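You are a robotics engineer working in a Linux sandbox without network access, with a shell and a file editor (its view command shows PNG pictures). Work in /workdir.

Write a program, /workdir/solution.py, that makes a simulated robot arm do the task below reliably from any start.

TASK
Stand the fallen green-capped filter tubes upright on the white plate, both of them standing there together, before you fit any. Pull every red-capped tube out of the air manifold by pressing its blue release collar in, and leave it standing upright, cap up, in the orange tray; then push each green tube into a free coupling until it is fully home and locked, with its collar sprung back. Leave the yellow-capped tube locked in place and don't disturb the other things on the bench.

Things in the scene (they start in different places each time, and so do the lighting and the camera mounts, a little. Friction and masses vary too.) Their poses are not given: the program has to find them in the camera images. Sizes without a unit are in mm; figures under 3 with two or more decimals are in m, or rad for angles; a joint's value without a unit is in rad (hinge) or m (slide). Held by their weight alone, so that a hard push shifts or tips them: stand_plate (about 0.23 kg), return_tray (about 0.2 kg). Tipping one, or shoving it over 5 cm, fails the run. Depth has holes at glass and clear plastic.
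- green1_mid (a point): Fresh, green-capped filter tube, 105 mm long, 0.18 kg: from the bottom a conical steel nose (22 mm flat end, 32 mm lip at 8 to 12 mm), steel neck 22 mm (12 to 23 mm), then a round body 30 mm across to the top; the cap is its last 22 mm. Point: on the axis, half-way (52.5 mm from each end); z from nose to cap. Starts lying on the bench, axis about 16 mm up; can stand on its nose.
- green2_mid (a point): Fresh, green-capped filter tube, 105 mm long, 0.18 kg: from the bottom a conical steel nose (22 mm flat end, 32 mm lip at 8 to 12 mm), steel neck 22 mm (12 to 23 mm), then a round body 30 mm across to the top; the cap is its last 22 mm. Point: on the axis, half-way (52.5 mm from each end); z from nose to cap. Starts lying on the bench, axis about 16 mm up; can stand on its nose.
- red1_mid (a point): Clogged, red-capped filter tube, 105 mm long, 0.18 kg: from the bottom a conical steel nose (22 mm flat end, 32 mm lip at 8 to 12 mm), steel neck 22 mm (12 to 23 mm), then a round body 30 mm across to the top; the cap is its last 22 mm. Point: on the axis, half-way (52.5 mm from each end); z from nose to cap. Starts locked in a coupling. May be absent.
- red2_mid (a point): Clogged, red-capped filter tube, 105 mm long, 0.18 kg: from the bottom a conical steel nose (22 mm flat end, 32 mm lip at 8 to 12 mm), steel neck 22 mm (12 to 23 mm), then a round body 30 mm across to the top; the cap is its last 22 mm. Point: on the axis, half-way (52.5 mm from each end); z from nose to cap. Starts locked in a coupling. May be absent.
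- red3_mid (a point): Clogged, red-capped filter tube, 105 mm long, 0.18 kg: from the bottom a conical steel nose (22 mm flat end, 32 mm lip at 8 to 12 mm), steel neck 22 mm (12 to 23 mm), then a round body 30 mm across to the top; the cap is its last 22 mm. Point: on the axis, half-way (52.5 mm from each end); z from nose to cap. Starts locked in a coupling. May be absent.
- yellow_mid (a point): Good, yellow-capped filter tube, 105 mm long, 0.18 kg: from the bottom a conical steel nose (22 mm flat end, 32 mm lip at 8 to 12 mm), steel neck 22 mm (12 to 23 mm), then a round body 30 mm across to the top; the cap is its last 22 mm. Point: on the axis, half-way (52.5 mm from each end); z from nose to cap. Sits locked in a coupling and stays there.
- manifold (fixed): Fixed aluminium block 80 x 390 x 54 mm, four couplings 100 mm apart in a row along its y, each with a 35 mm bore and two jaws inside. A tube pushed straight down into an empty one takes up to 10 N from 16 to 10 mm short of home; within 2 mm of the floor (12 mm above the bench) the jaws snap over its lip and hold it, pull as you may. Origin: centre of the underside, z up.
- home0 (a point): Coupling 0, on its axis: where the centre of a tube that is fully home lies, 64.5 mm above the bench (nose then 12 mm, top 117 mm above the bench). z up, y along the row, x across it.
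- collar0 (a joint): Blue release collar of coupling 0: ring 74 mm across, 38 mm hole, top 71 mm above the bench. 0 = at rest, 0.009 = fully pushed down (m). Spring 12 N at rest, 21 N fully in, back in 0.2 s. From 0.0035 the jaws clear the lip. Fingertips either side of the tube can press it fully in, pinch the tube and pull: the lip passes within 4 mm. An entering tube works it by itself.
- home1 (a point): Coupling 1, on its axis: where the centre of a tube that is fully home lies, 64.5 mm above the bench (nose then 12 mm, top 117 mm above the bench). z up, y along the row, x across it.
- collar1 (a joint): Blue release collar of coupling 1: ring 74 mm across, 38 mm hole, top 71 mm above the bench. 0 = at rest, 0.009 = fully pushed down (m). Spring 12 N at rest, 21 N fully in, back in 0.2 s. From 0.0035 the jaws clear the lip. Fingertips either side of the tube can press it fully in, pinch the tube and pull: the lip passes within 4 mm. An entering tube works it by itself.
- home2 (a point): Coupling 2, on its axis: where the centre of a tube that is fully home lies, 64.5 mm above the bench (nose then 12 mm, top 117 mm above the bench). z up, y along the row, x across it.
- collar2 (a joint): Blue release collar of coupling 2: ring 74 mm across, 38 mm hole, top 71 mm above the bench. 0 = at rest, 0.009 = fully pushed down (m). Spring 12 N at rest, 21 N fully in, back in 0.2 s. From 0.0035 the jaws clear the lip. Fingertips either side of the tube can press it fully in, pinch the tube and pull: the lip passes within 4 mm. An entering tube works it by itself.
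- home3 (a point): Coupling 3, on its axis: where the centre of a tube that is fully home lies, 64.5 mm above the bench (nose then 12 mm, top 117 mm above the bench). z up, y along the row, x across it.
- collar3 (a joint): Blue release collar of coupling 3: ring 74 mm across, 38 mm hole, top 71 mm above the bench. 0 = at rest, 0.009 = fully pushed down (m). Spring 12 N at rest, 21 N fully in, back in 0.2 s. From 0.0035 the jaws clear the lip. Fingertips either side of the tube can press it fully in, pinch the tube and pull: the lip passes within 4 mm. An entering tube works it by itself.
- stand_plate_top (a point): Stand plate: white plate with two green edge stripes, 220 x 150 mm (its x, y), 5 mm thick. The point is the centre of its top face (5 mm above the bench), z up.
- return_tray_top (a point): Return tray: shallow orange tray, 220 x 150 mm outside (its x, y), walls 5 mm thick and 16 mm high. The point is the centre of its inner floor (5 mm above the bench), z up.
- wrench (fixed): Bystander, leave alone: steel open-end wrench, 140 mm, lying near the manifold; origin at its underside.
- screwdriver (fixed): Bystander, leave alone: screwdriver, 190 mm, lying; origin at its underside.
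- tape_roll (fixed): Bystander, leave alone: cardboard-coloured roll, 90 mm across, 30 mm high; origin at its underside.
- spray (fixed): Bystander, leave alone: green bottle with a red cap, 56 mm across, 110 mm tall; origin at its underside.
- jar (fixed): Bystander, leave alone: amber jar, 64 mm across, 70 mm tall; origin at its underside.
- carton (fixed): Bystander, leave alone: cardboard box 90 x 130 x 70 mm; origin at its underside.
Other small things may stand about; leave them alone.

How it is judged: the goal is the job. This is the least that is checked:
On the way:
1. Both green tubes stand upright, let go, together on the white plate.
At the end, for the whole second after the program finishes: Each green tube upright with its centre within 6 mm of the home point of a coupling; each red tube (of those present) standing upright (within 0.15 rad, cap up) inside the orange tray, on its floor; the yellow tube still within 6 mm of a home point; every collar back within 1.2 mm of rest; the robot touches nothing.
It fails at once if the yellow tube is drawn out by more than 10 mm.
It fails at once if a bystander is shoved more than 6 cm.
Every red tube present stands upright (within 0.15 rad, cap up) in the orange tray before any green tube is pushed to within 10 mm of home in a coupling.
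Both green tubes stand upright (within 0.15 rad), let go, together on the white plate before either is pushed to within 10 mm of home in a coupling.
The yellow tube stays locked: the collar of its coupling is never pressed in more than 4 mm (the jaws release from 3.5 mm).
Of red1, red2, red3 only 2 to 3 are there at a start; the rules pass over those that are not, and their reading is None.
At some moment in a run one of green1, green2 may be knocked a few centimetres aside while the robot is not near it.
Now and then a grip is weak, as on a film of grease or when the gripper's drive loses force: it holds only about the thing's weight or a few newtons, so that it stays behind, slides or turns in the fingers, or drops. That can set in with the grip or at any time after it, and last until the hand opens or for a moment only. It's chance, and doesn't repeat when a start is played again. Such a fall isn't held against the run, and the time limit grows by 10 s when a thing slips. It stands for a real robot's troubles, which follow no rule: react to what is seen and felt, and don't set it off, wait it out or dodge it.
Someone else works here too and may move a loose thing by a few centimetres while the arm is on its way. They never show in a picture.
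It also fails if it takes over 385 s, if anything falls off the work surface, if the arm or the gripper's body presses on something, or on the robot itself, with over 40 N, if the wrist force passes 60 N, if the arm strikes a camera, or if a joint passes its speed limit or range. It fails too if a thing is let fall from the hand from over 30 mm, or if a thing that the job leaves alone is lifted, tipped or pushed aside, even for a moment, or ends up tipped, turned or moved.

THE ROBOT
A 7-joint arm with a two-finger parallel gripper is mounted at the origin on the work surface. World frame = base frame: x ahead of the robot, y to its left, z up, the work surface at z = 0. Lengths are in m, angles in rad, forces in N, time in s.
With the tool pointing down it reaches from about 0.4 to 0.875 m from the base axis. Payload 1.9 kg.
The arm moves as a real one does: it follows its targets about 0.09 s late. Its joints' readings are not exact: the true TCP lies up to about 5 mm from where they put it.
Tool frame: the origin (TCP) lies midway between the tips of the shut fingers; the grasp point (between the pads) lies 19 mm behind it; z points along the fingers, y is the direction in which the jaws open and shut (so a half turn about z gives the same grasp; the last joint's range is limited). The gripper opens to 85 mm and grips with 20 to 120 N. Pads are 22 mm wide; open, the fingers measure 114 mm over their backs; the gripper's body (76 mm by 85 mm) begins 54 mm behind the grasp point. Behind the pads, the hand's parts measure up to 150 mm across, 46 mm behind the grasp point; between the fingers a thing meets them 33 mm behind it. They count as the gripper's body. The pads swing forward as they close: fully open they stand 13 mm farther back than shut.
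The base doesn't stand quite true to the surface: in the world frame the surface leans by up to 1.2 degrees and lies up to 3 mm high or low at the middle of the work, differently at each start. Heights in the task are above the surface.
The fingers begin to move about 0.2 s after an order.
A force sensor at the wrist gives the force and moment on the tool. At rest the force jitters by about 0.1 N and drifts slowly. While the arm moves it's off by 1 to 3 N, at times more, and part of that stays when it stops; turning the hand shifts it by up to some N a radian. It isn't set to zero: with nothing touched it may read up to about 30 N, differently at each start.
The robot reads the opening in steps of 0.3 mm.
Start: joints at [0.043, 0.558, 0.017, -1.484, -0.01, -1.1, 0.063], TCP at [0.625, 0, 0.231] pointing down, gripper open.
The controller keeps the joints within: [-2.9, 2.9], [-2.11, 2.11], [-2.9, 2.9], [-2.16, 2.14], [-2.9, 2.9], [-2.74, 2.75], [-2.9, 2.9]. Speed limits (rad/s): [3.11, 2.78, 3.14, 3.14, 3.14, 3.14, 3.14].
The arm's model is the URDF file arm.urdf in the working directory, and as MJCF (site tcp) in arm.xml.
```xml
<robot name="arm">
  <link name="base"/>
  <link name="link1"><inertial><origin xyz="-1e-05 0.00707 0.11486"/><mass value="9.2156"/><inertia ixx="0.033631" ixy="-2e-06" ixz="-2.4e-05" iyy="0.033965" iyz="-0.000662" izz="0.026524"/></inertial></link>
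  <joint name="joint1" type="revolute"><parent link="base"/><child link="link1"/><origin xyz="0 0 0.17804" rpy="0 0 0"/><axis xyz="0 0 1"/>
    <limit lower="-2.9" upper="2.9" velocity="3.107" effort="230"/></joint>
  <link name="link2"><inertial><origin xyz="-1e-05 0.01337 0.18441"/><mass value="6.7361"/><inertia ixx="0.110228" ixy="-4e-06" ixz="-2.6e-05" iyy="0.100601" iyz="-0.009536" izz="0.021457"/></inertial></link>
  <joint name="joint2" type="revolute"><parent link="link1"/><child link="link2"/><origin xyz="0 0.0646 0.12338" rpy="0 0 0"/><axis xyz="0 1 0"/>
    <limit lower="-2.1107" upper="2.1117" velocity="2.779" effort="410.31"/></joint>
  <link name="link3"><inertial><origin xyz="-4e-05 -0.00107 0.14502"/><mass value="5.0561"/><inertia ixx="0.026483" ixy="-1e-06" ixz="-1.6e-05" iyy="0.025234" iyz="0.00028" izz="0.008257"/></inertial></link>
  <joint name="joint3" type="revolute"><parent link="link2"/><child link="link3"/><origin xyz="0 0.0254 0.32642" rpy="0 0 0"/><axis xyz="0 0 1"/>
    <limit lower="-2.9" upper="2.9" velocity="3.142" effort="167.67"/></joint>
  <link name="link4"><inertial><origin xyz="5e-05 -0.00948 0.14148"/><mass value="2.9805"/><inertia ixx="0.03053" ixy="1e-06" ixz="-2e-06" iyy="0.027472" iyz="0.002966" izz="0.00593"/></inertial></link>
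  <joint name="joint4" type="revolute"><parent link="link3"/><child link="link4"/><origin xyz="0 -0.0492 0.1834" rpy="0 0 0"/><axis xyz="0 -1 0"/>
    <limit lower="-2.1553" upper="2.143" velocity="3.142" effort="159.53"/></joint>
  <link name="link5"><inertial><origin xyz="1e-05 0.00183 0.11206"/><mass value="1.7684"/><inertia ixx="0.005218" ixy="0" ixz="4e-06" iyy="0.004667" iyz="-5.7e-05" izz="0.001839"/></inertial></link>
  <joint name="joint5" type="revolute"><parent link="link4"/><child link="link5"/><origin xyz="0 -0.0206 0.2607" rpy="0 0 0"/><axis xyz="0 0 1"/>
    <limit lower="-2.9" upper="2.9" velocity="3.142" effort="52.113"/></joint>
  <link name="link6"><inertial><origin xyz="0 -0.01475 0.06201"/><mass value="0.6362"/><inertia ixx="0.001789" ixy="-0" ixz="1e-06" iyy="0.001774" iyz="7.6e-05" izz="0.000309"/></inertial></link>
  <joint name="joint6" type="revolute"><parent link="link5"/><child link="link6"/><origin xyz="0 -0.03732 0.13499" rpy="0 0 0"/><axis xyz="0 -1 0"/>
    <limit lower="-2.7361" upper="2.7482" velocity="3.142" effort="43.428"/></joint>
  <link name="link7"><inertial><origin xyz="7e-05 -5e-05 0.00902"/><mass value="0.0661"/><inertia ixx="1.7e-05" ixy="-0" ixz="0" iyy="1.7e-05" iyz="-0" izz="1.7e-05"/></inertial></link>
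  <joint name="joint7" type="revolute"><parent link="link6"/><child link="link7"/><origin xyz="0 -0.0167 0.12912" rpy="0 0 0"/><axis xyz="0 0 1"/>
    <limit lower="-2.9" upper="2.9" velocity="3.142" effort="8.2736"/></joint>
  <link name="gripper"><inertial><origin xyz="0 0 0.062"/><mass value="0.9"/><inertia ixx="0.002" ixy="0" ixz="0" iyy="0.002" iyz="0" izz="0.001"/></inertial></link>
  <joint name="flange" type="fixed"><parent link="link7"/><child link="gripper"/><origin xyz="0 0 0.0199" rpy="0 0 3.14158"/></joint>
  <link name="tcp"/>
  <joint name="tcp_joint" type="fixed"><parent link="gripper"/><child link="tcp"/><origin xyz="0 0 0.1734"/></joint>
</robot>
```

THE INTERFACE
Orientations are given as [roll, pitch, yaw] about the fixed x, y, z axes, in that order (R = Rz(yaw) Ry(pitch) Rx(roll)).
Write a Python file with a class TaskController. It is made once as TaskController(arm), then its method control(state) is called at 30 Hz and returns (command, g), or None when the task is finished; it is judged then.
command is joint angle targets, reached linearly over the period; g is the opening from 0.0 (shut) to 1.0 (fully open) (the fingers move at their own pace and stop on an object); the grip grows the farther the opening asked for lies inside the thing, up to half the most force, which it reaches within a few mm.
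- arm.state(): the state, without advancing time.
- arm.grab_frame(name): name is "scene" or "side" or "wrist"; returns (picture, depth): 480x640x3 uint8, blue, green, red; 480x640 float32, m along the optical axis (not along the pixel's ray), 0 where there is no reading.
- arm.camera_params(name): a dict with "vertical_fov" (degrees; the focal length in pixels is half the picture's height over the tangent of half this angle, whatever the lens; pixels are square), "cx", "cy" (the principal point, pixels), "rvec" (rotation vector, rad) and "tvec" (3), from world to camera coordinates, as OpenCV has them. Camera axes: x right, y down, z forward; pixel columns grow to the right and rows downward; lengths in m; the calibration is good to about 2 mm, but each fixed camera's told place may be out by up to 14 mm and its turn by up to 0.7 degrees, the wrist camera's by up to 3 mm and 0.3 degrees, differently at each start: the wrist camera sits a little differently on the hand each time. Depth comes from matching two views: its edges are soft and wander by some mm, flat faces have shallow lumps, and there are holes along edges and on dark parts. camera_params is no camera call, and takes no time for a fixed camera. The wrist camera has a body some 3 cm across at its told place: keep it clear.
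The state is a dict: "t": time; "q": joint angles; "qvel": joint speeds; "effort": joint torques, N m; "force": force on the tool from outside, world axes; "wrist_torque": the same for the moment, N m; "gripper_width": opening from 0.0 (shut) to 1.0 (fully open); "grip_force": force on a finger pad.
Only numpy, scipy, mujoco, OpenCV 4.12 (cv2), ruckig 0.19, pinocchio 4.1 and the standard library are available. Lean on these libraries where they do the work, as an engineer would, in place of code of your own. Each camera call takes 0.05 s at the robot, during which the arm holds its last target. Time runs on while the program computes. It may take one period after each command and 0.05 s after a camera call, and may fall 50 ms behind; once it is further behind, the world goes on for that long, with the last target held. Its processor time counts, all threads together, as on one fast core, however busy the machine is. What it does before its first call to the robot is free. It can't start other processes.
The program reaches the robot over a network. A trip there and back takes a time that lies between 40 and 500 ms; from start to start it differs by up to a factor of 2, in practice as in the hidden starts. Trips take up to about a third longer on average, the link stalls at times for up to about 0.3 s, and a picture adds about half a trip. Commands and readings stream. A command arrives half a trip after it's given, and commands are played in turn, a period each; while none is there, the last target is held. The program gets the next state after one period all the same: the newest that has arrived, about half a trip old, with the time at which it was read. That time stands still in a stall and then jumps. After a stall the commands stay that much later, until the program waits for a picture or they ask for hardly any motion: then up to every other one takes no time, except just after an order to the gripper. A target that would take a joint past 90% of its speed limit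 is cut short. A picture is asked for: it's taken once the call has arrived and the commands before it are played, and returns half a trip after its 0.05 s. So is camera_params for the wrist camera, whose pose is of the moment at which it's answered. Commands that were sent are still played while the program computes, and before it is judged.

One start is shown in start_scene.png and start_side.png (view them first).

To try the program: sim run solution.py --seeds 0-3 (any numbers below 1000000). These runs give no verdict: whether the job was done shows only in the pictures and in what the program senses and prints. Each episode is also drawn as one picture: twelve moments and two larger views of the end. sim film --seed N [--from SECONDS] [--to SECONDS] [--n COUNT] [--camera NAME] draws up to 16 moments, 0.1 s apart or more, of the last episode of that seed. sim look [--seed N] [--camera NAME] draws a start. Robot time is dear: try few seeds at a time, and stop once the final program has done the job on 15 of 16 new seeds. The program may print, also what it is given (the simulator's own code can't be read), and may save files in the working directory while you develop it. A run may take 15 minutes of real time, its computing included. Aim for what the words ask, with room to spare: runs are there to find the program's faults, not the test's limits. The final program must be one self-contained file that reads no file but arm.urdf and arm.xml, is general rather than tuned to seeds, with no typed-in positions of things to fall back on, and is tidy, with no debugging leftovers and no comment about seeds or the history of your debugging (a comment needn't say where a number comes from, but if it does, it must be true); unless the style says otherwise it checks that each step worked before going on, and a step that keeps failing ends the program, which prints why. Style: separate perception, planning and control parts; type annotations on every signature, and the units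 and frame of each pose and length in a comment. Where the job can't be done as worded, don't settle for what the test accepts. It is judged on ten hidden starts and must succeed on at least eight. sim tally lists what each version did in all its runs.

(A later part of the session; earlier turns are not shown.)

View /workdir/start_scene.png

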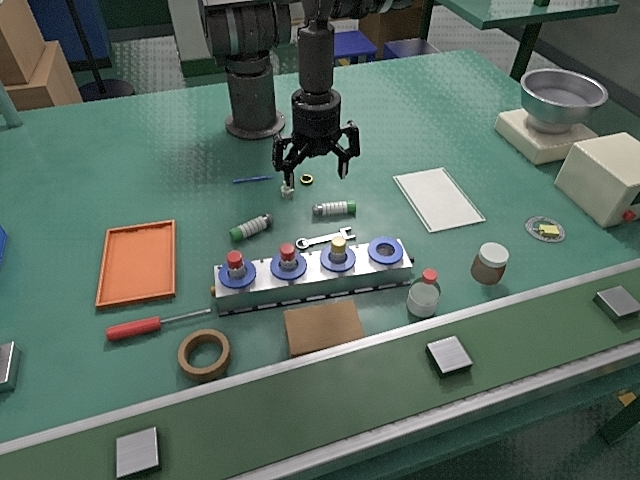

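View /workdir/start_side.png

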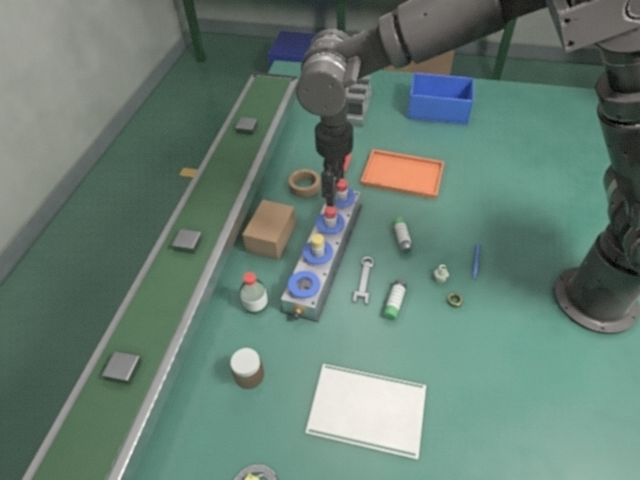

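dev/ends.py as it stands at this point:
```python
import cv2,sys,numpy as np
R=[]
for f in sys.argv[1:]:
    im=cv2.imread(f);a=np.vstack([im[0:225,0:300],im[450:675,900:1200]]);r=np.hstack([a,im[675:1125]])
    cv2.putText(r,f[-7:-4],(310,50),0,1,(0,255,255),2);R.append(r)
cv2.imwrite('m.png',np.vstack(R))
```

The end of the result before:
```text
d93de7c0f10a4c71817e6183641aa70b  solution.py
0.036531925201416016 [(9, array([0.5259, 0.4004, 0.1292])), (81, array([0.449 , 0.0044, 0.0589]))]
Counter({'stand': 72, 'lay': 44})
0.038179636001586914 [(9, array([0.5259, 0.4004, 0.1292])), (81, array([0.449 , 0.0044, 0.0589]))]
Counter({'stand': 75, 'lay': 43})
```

```bash
cd /workdir && md5sum solution.py; sim run solution.py --seeds 129-132 2>&1 | tee data/final_130.txt | grep -v "tubes stand on\|couplings hold"; python3 dev/ends.py $(grep -o '/workdir/pics/[^ ]*png' data/final_130.txt)
```

View /workdir/m.png

```text
fe4acb773e0e679a782325f512c98071  solution.py
seed 129: ran (262.92 s, 6.15 s of it while the program computed)
  peaks (forces smoothed over 0.04 s; joint_speed as a share of its limit): {'wrist_N': 27.34, 'joint_speed': 0.53}; upsets: ['green2 knocked at 66.5 s']
  printed:
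     67.3 s  trouble: no room to grasp the green tube
    234.7 s  green tube -0.5 mm short of home, collar 0.4 mm in
    259.3 s  green tube -0.7 mm short of home, collar 0.4 mm in
    261.4 s  done: red tubes in the tray, green tubes locked
seed 130: ran (276.59 s, 6.1 s of it while the program computed)
  peaks (forces smoothed over 0.04 s; joint_speed as a share of its limit): {'wrist_N': 27.71, 'joint_speed': 0.53}; upsets: ['green1 was moved 34 mm at 2.2 s', 'green1 knocked at 47.1 s']
  printed:
    248.9 s  green tube -0.5 mm short of home, collar 0.3 mm in
    272.7 s  green tube -0.4 mm short of home, collar 0.4 mm in
    275.1 s  done: red tubes in the tray, green tubes locked
seed 131: ran (218.98 s, 5.32 s of it while the program computed)
  peaks (forces smoothed over 0.04 s; joint_speed as a share of its limit): {'wrist_N': 31.62, 'joint_speed': 0.53}; upsets: ['green1 knocked at 59.4 s']
  printed:
    193.4 s  green tube -0.5 mm short of home, collar 0.2 mm in
    215.2 s  green tube -0.4 mm short of home, collar 0.3 mm in
    217.5 s  done: red tubes in the tray, green tubes locked
seed 132: ran (154.77 s, 3.83 s of it while the program computed)
  peaks (forces smoothed over 0.04 s; joint_speed as a share of its limit): {'wrist_N': 27.74, 'joint_speed': 0.53}
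  printed:
    128.6 s  green tube 0.1 mm short of home, collar -0.0 mm in
    151.2 s  green tube 0.2 mm short of home, collar -0.1 mm in
    153.3 s  done: red tubes in the tray, green tubes locked
seed 129 drawn, picture: /workdir/pics/film_75_129.png
seed 130 drawn, picture: /workdir/pics/film_75_130.png
seed 131 drawn, picture: /workdir/pics/film_75_131.png
seed 132 drawn, picture: /workdir/pics/film_75_132.png
4 run
```

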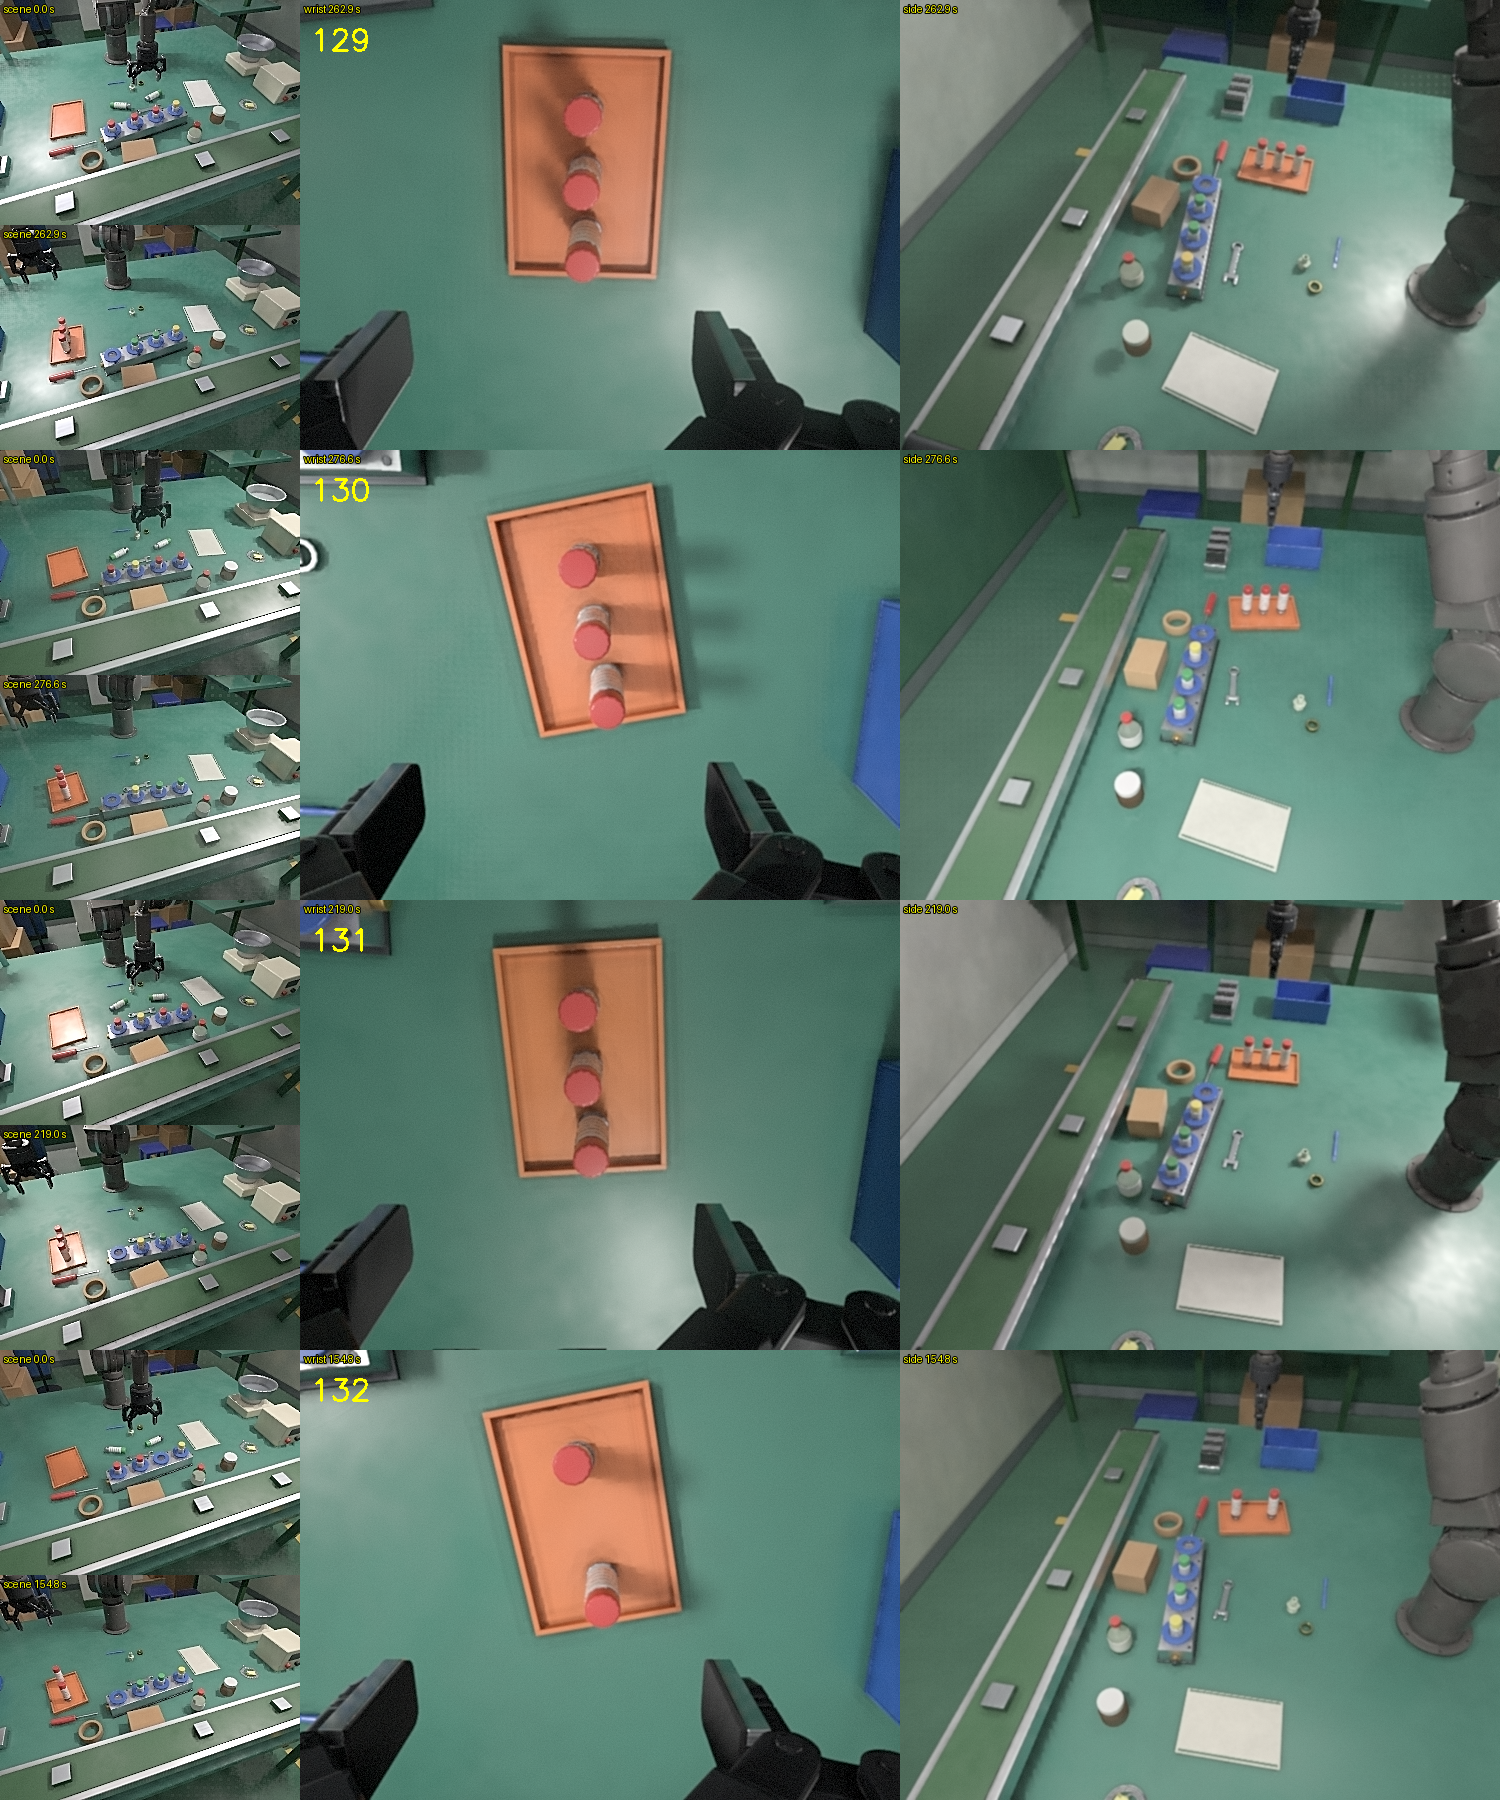

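```bash
cd /workdir && sim run solution.py --seeds 133-136 2>&1 | tee data/final_133.txt | grep -v "tubes stand on\|couplings hold"; python3 dev/ends.py $(grep -o '/workdir/pics/[^ ]*png' data/final_133.txt)
```

View /workdir/m.png

```text
seed 133: ran (172.32 s, 3.88 s of it while the program computed)
  peaks (forces smoothed over 0.04 s; joint_speed as a share of its limit): {'wrist_N': 26.87, 'joint_speed': 0.53}; upsets: ['green1 was moved 21 mm at 7.0 s']
  printed:
    142.9 s  green tube -0.2 mm short of home, collar 0.1 mm in
    168.6 s  green tube -0.2 mm short of home, collar 0.2 mm in
    170.8 s  done: red tubes in the tray, green tubes locked
seed 134: ran (220.51 s, 5.5 s of it while the program computed)
  peaks (forces smoothed over 0.04 s; joint_speed as a share of its limit): {'wrist_N': 36.18, 'joint_speed': 0.53}; upsets: ['green1 was moved 31 mm at 7.1 s', 'green1 knocked at 24.8 s']
  printed:
    193.8 s  green tube 0.5 mm short of home, collar -0.3 mm in
    216.7 s  green tube 0.5 mm short of home, collar -0.2 mm in
    219.0 s  done: red tubes in the tray, green tubes locked
seed 135: ran (205.34 s, 5.24 s of it while the program computed)
  peaks (forces smoothed over 0.04 s; joint_speed as a share of its limit): {'wrist_N': 26.75, 'joint_speed': 0.53}; upsets: ['green1 knocked at 42.9 s']
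  printed:
    178.8 s  green tube -0.8 mm short of home, collar 0.4 mm in
    201.6 s  green tube -0.7 mm short of home, collar 0.6 mm in
    203.9 s  done: red tubes in the tray, green tubes locked
seed 136: ran (221.85 s, 4.41 s of it while the program computed)
  peaks (forces smoothed over 0.04 s; joint_speed as a share of its limit): {'wrist_N': 28.09, 'joint_speed': 0.53}; upsets: ['green1 was moved 29 mm at 8.9 s', 'green2 knocked at 49.4 s']
  printed:
     58.4 s  trouble: the green tube slipped out of the hand
    190.8 s  green tube 0.5 mm short of home, collar -0.4 mm in
    218.1 s  green tube 0.7 mm short of home, collar -0.4 mm in
    220.3 s  done: red tubes in the tray, green tubes locked
seed 133 drawn, picture: /workdir/pics/film_79_133.png
seed 134 drawn, picture: /workdir/pics/film_79_134.png
seed 135 drawn, picture: /workdir/pics/film_79_135.png
seed 136 drawn, picture: /workdir/pics/film_79_136.png
4 run
```

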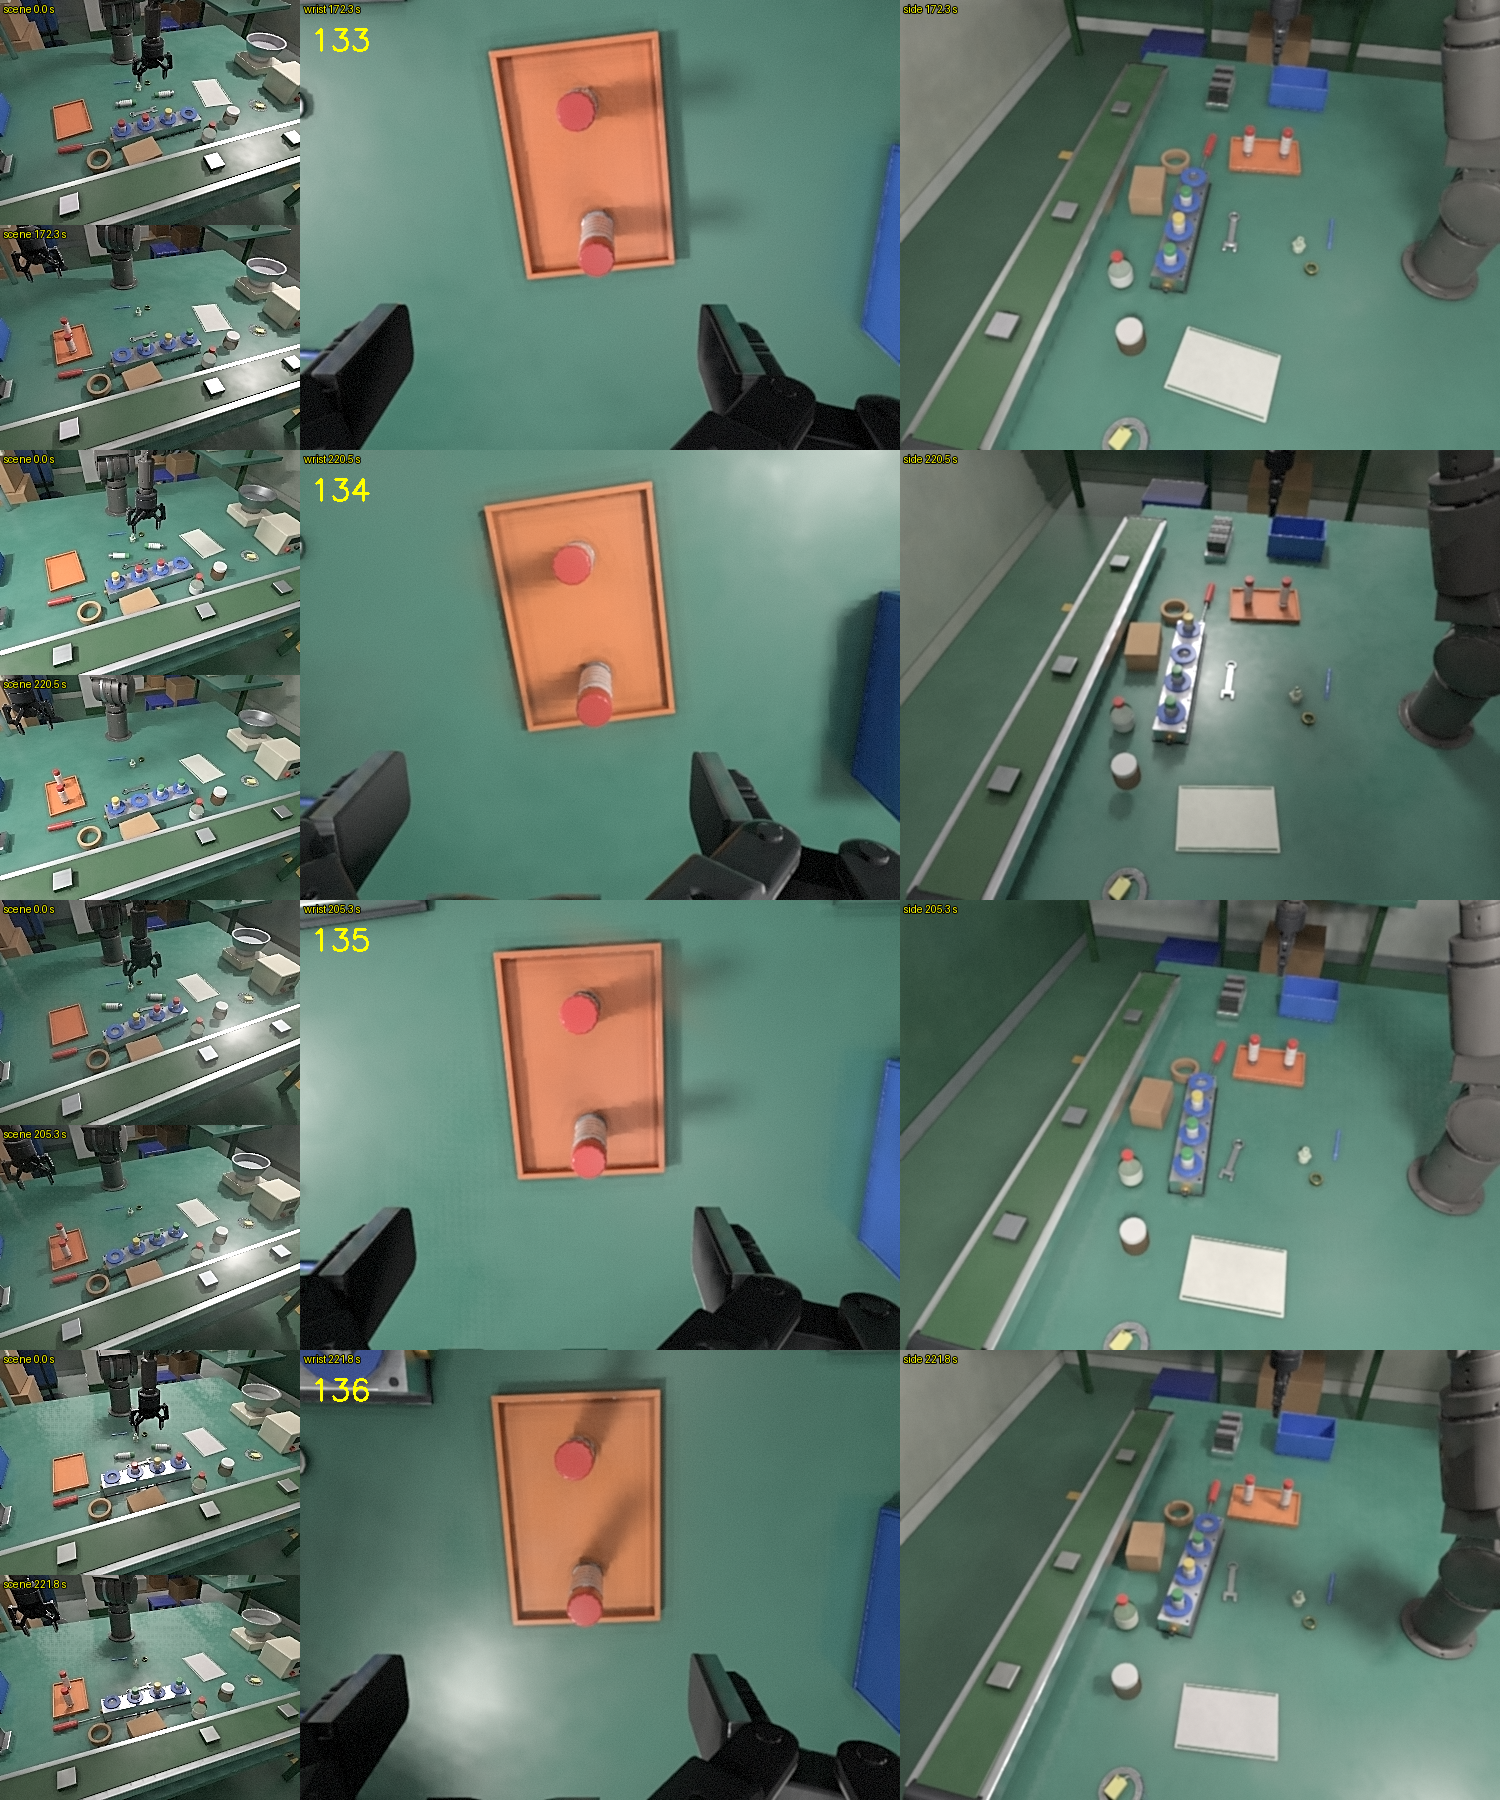

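```bash
cd /workdir && sim run solution.py --seeds 137-140 2>&1 | tee data/final_137.txt | grep -v "tubes stand on\|couplings hold"; python3 dev/ends.py $(grep -o '/workdir/pics/[^ ]*png' data/final_137.txt); sim tally | tail -1
```

View /workdir/m.png

```text
seed 137: ran (183.36 s, 4.13 s of it while the program computed)
  peaks (forces smoothed over 0.04 s; joint_speed as a share of its limit): {'wrist_N': 27.75, 'joint_speed': 0.53}; upsets: ['green1 was moved 26 mm at 2.2 s', 'green1 knocked at 45.4 s']
  printed:
    156.5 s  green tube 0.3 mm short of home, collar -0.2 mm in
    179.4 s  green tube 0.3 mm short of home, collar -0.2 mm in
    181.9 s  done: red tubes in the tray, green tubes locked
seed 138: ran (224.02 s, 4.54 s of it while the program computed)
  peaks (forces smoothed over 0.04 s; joint_speed as a share of its limit): {'wrist_N': 25.39, 'joint_speed': 0.53}; upsets: ['green2 knocked at 47.3 s']
  printed:
    194.1 s  green tube -0.1 mm short of home, collar 0.2 mm in
    220.2 s  green tube -0.1 mm short of home, collar 0.1 mm in
    222.5 s  done: red tubes in the tray, green tubes locked
seed 139: ran (198.92 s, 4.87 s of it while the program computed)
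  peaks (forces smoothed over 0.04 s; joint_speed as a share of its limit): {'wrist_N': 26.61, 'joint_speed': 0.53}; upsets: ['green2 knocked at 29.7 s']
  printed:
    173.6 s  green tube 0.2 mm short of home, collar 0.1 mm in
    195.1 s  green tube 0.1 mm short of home, collar -0.0 mm in
    197.5 s  done: red tubes in the tray, green tubes locked
seed 140: ran (222.64 s, 5.28 s of it while the program computed)
  peaks (forces smoothed over 0.04 s; joint_speed as a share of its limit): {'wrist_N': 30.78, 'joint_speed': 0.53}; upsets: ['green2 knocked at 23.8 s', 'green1 was moved 17 mm at 25.5 s']
  printed:
    181.8 s  green tube -0.0 mm short of home, collar -0.0 mm in
    193.6 s  trouble: the green tube slipped out of the hand
    219.0 s  green tube 0.0 mm short of home, collar 0.1 mm in
    221.2 s  done: red tubes in the tray, green tubes locked
seed 137 drawn, picture: /workdir/pics/film_83_137.png
seed 138 drawn, picture: /workdir/pics/film_83_138.png
seed 139 drawn, picture: /workdir/pics/film_83_139.png
seed 140 drawn, picture: /workdir/pics/film_83_140.png
4 run
version 24, solution.py as it stands: 12 runs, on seeds 129-140; peak wrist force 36 N, highest fall 19 mm, largest shift of a thing to be left alone 0 mm
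```

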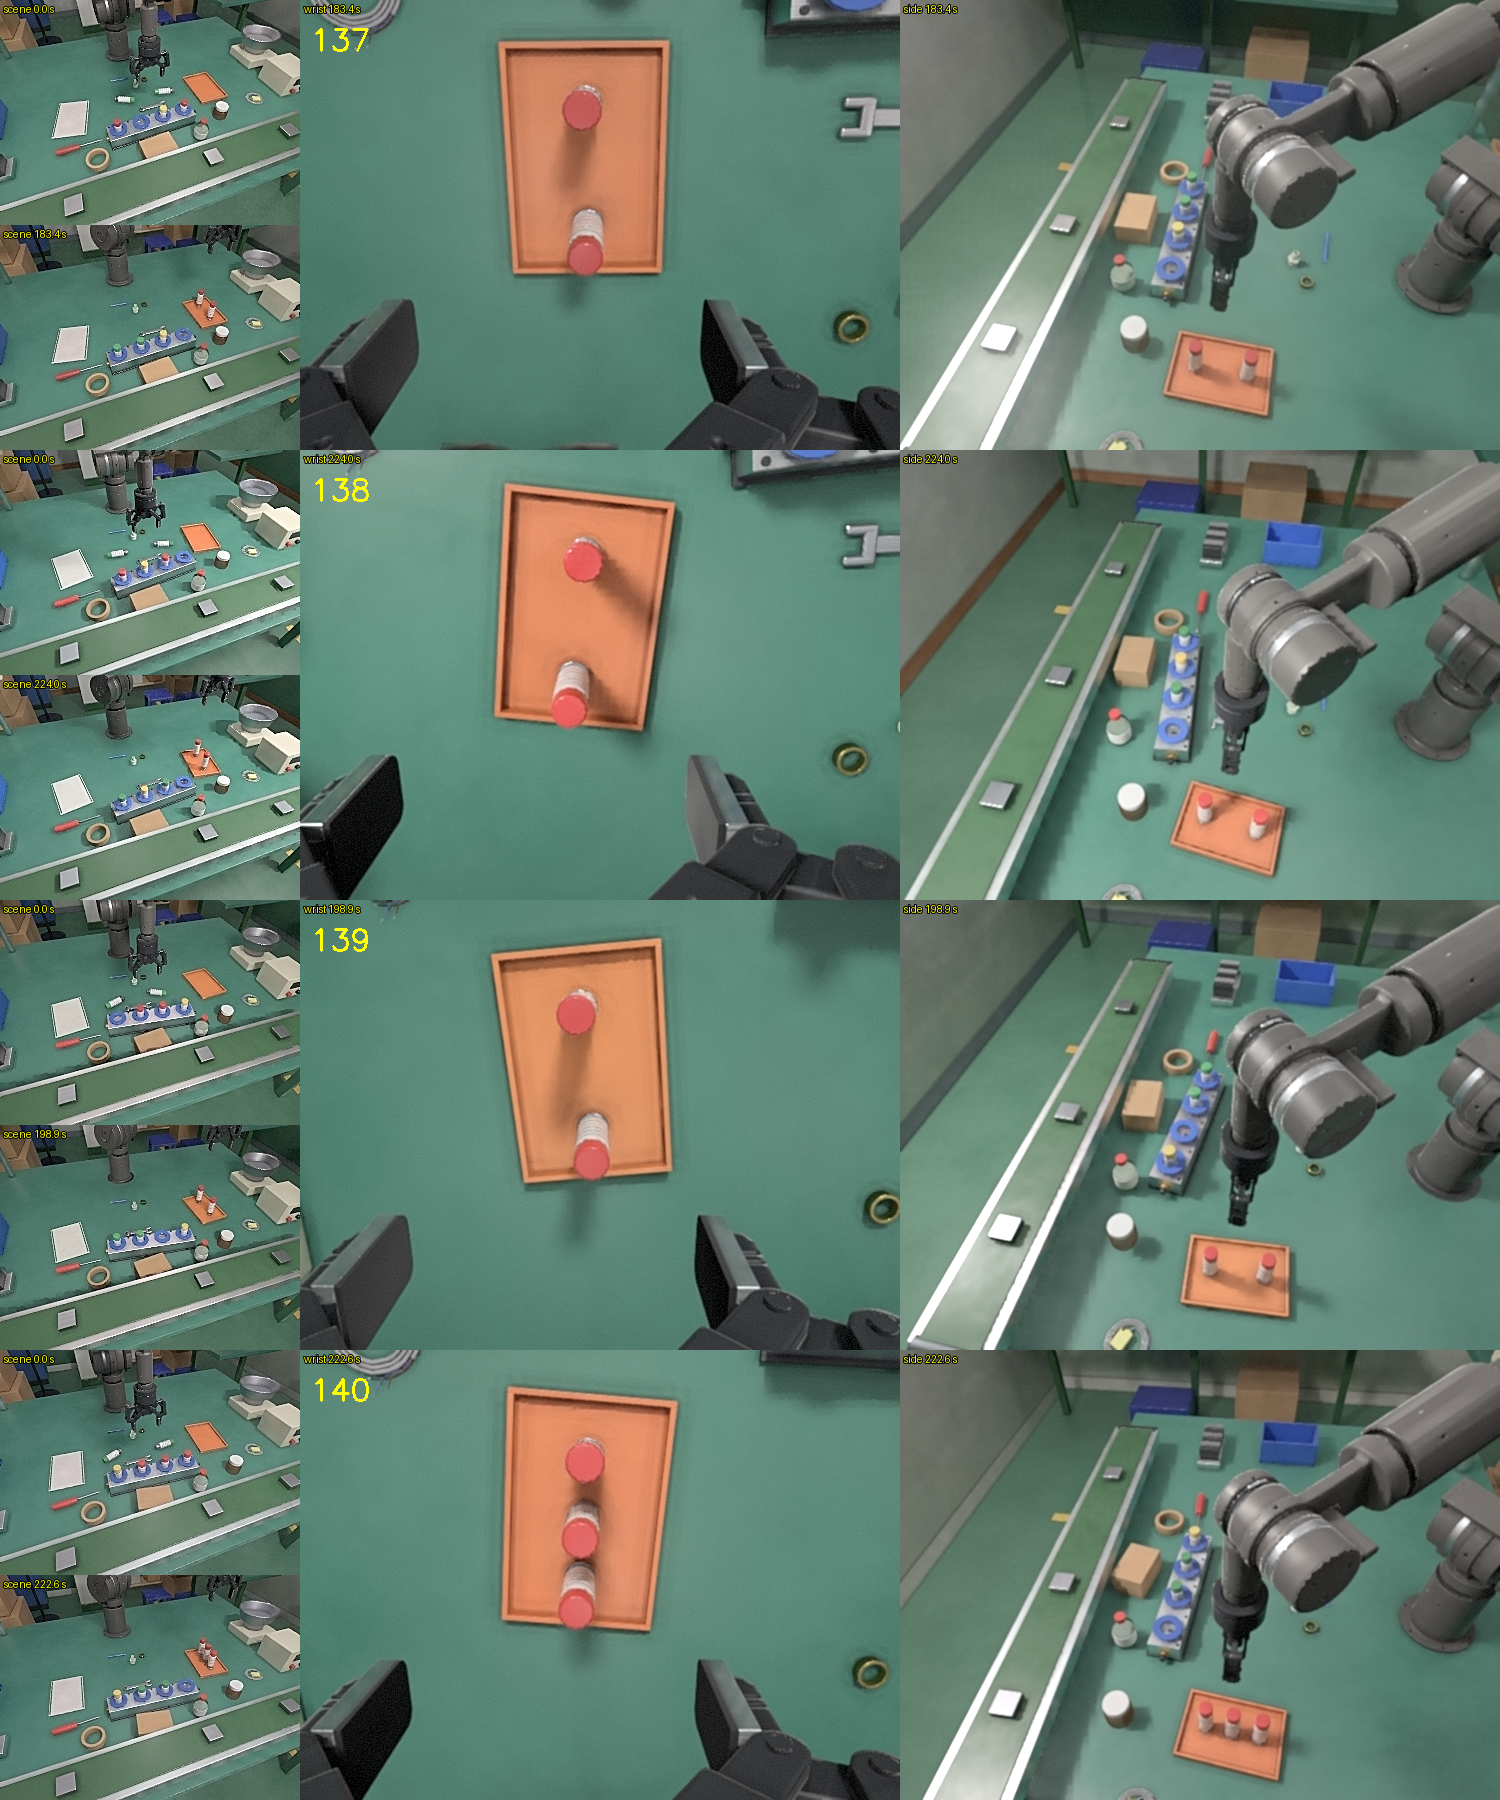

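```bash
cd /workdir && sim run solution.py --seeds 141-145 2>&1 | tee data/final_141.txt | grep -v "tubes stand on\|couplings hold"; python3 dev/ends.py $(grep -o '/workdir/pics/[^ ]*png' data/final_141.txt); sim tally | tail -1
```

View /workdir/m.png

```text
seed 141: ran (220.02 s, 5.14 s of it while the program computed)
  peaks (forces smoothed over 0.04 s; joint_speed as a share of its limit): {'wrist_N': 26.51, 'joint_speed': 0.53}; upsets: ['green1 was moved 33 mm at 7.1 s', 'green2 knocked at 63.8 s']
  printed:
     25.0 s  trouble: no room to grasp the green tube
    192.0 s  green tube -0.5 mm short of home, collar 0.3 mm in
    216.4 s  green tube -0.3 mm short of home, collar 0.3 mm in
    218.5 s  done: red tubes in the tray, green tubes locked
seed 142: ran (221.67 s, 4.54 s of it while the program computed)
  peaks (forces smoothed over 0.04 s; joint_speed as a share of its limit): {'wrist_N': 28.26, 'joint_speed': 0.53}; upsets: ['green1 knocked at 55.1 s']
  printed:
    194.9 s  green tube -0.3 mm short of home, collar 0.3 mm in
    217.7 s  green tube -0.4 mm short of home, collar 0.2 mm in
    220.2 s  done: red tubes in the tray, green tubes locked
seed 143: ran (262.02 s, 5.59 s of it while the program computed)
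  peaks (forces smoothed over 0.04 s; joint_speed as a share of its limit): {'wrist_N': 29.61, 'joint_speed': 0.53}; upsets: ['green1 knocked at 28.6 s']
  printed:
     29.9 s  trouble: the green tube is no longer where it was
     56.0 s  trouble: a straight move is out of reach
    231.1 s  green tube -0.4 mm short of home, collar 0.2 mm in
    258.2 s  green tube -0.2 mm short of home, collar 0.3 mm in
    260.5 s  done: red tubes in the tray, green tubes locked
seed 144: ran (186.82 s, 4.29 s of it while the program computed)
  peaks (forces smoothed over 0.04 s; joint_speed as a share of its limit): {'wrist_N': 27.31, 'joint_speed': 0.53}; upsets: ['green1 was moved 30 mm at 6.7 s']
  printed:
    158.7 s  green tube -0.1 mm short of home, collar 0.2 mm in
    183.2 s  green tube -0.1 mm short of home, collar 0.1 mm in
    185.3 s  done: red tubes in the tray, green tubes locked
seed 145: ran (217.42 s, 4.85 s of it while the program computed)
  peaks (forces smoothed over 0.04 s; joint_speed as a share of its limit): {'wrist_N': 27.7, 'joint_speed': 0.53}; upsets: ['green2 knocked at 24.0 s']
  printed:
     31.2 s  trouble: a straight move is out of reach
    182.5 s  green tube 0.8 mm short of home, collar -0.4 mm in
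    204.3 s  green tube 16.1 mm short of home, collar -0.4 mm in
    213.6 s  green tube 0.7 mm short of home, collar -0.3 mm in
    215.9 s  done: red tubes in the tray, green tubes locked
seed 141 drawn, picture: /workdir/pics/film_88_141.png
seed 142 drawn, picture: /workdir/pics/film_88_142.png
seed 143 drawn, picture: /workdir/pics/film_88_143.png
seed 144 drawn, picture: /workdir/pics/film_88_144.png
seed 145 drawn, picture: /workdir/pics/film_88_145.png
5 run
version 24, solution.py as it stands: 17 runs, on seeds 129-145; peak wrist force 36 N, highest fall 19 mm, largest shift of a thing to be left alone 0 mm
```

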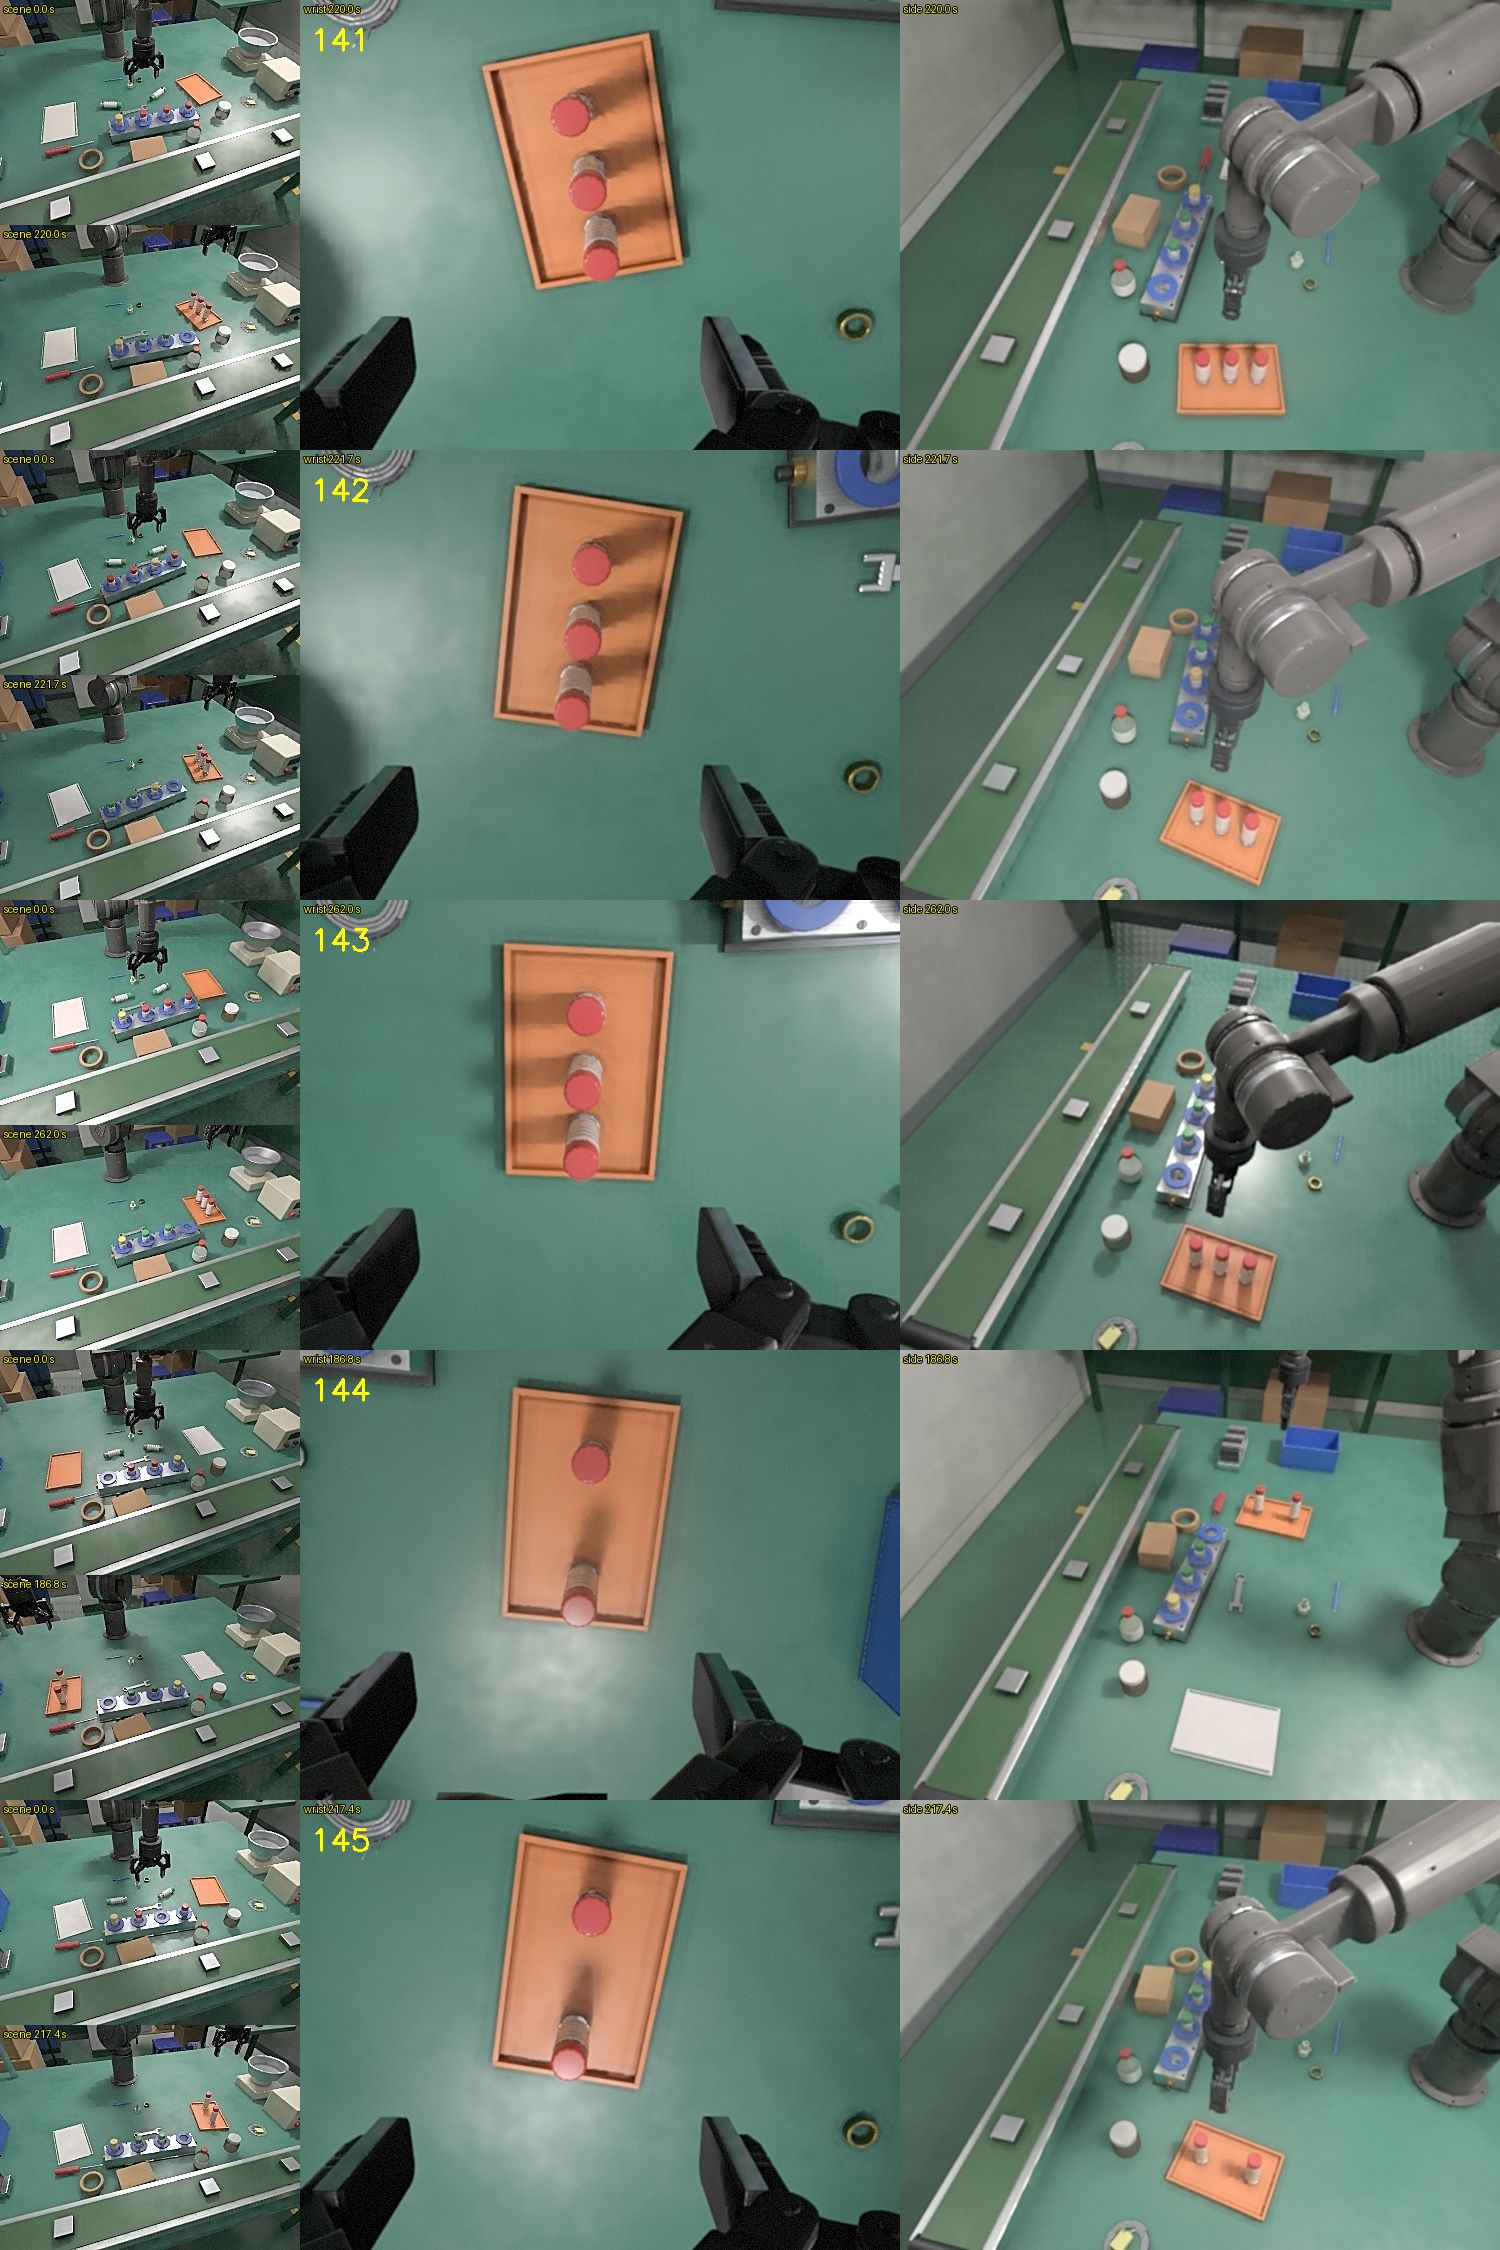

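```bash
cd /workdir && md5sum solution.py; wc -l solution.py; python3 - <<'E'
import ast,re,glob
s=open('solution.py').read();t=ast.parse(s);names=set()
for n in ast.walk(t):
    if isinstance(n,(ast.FunctionDef,ast.ClassDef)):names.add(n.name)
    if isinstance(n,ast.FunctionDef):
        if n.returns is None or any(a.annotation is None and a.arg!='self' for a in n.args.args):print('unannotated',n.name)
    if isinstance(n,ast.Name):names.add(n.id)
print('used once:',[n for n in sorted(names) if len(re.findall(r'\b'+n+r'\b',s))<2], '| leftovers:',re.findall(r'(?i)seed|debug|todo|open\(|imwrite',s))
R={}
for f in sorted(glob.glob('data/final_1*.txt')):
    for b in re.split(r'(?m)^(?=seed \d+: ran)',open(f).read())[1:]:R.setdefault(f,[]).append((int(b[5:8]),b))
new=[(k,b) for f in R if f>='data/final_130' for k,b in R[f] if k>129]
print(len(new),'done',sum('done:' in b for k,b in new),'knock',sum('knocked' in b for k,b in new),'moved',sum('was moved' in b for k,b in new),'slip',sum('slipped' in b for k,b in new),'rolled',sum('rolled' in b for k,b in new))
T=[float(re.search(r'ran \(([\d.]+)',b)[1]) for k,b in new];print(min(T),max(T))
old=[(k,b) for f in R if f<'data/final_130' for k,b in R[f]];print(len(old),[k for k,b in old if 'done:' not in b])
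E
```

```text
fe4acb773e0e679a782325f512c98071  solution.py
1763 solution.py
used once: ['TaskController', 'control', 'print', 'staticmethod'] | leftovers: []
16 done 16 knock 13 moved 8 slip 2 rolled 0
154.77 276.59
32 [100, 102, 106, 106, 129]
```

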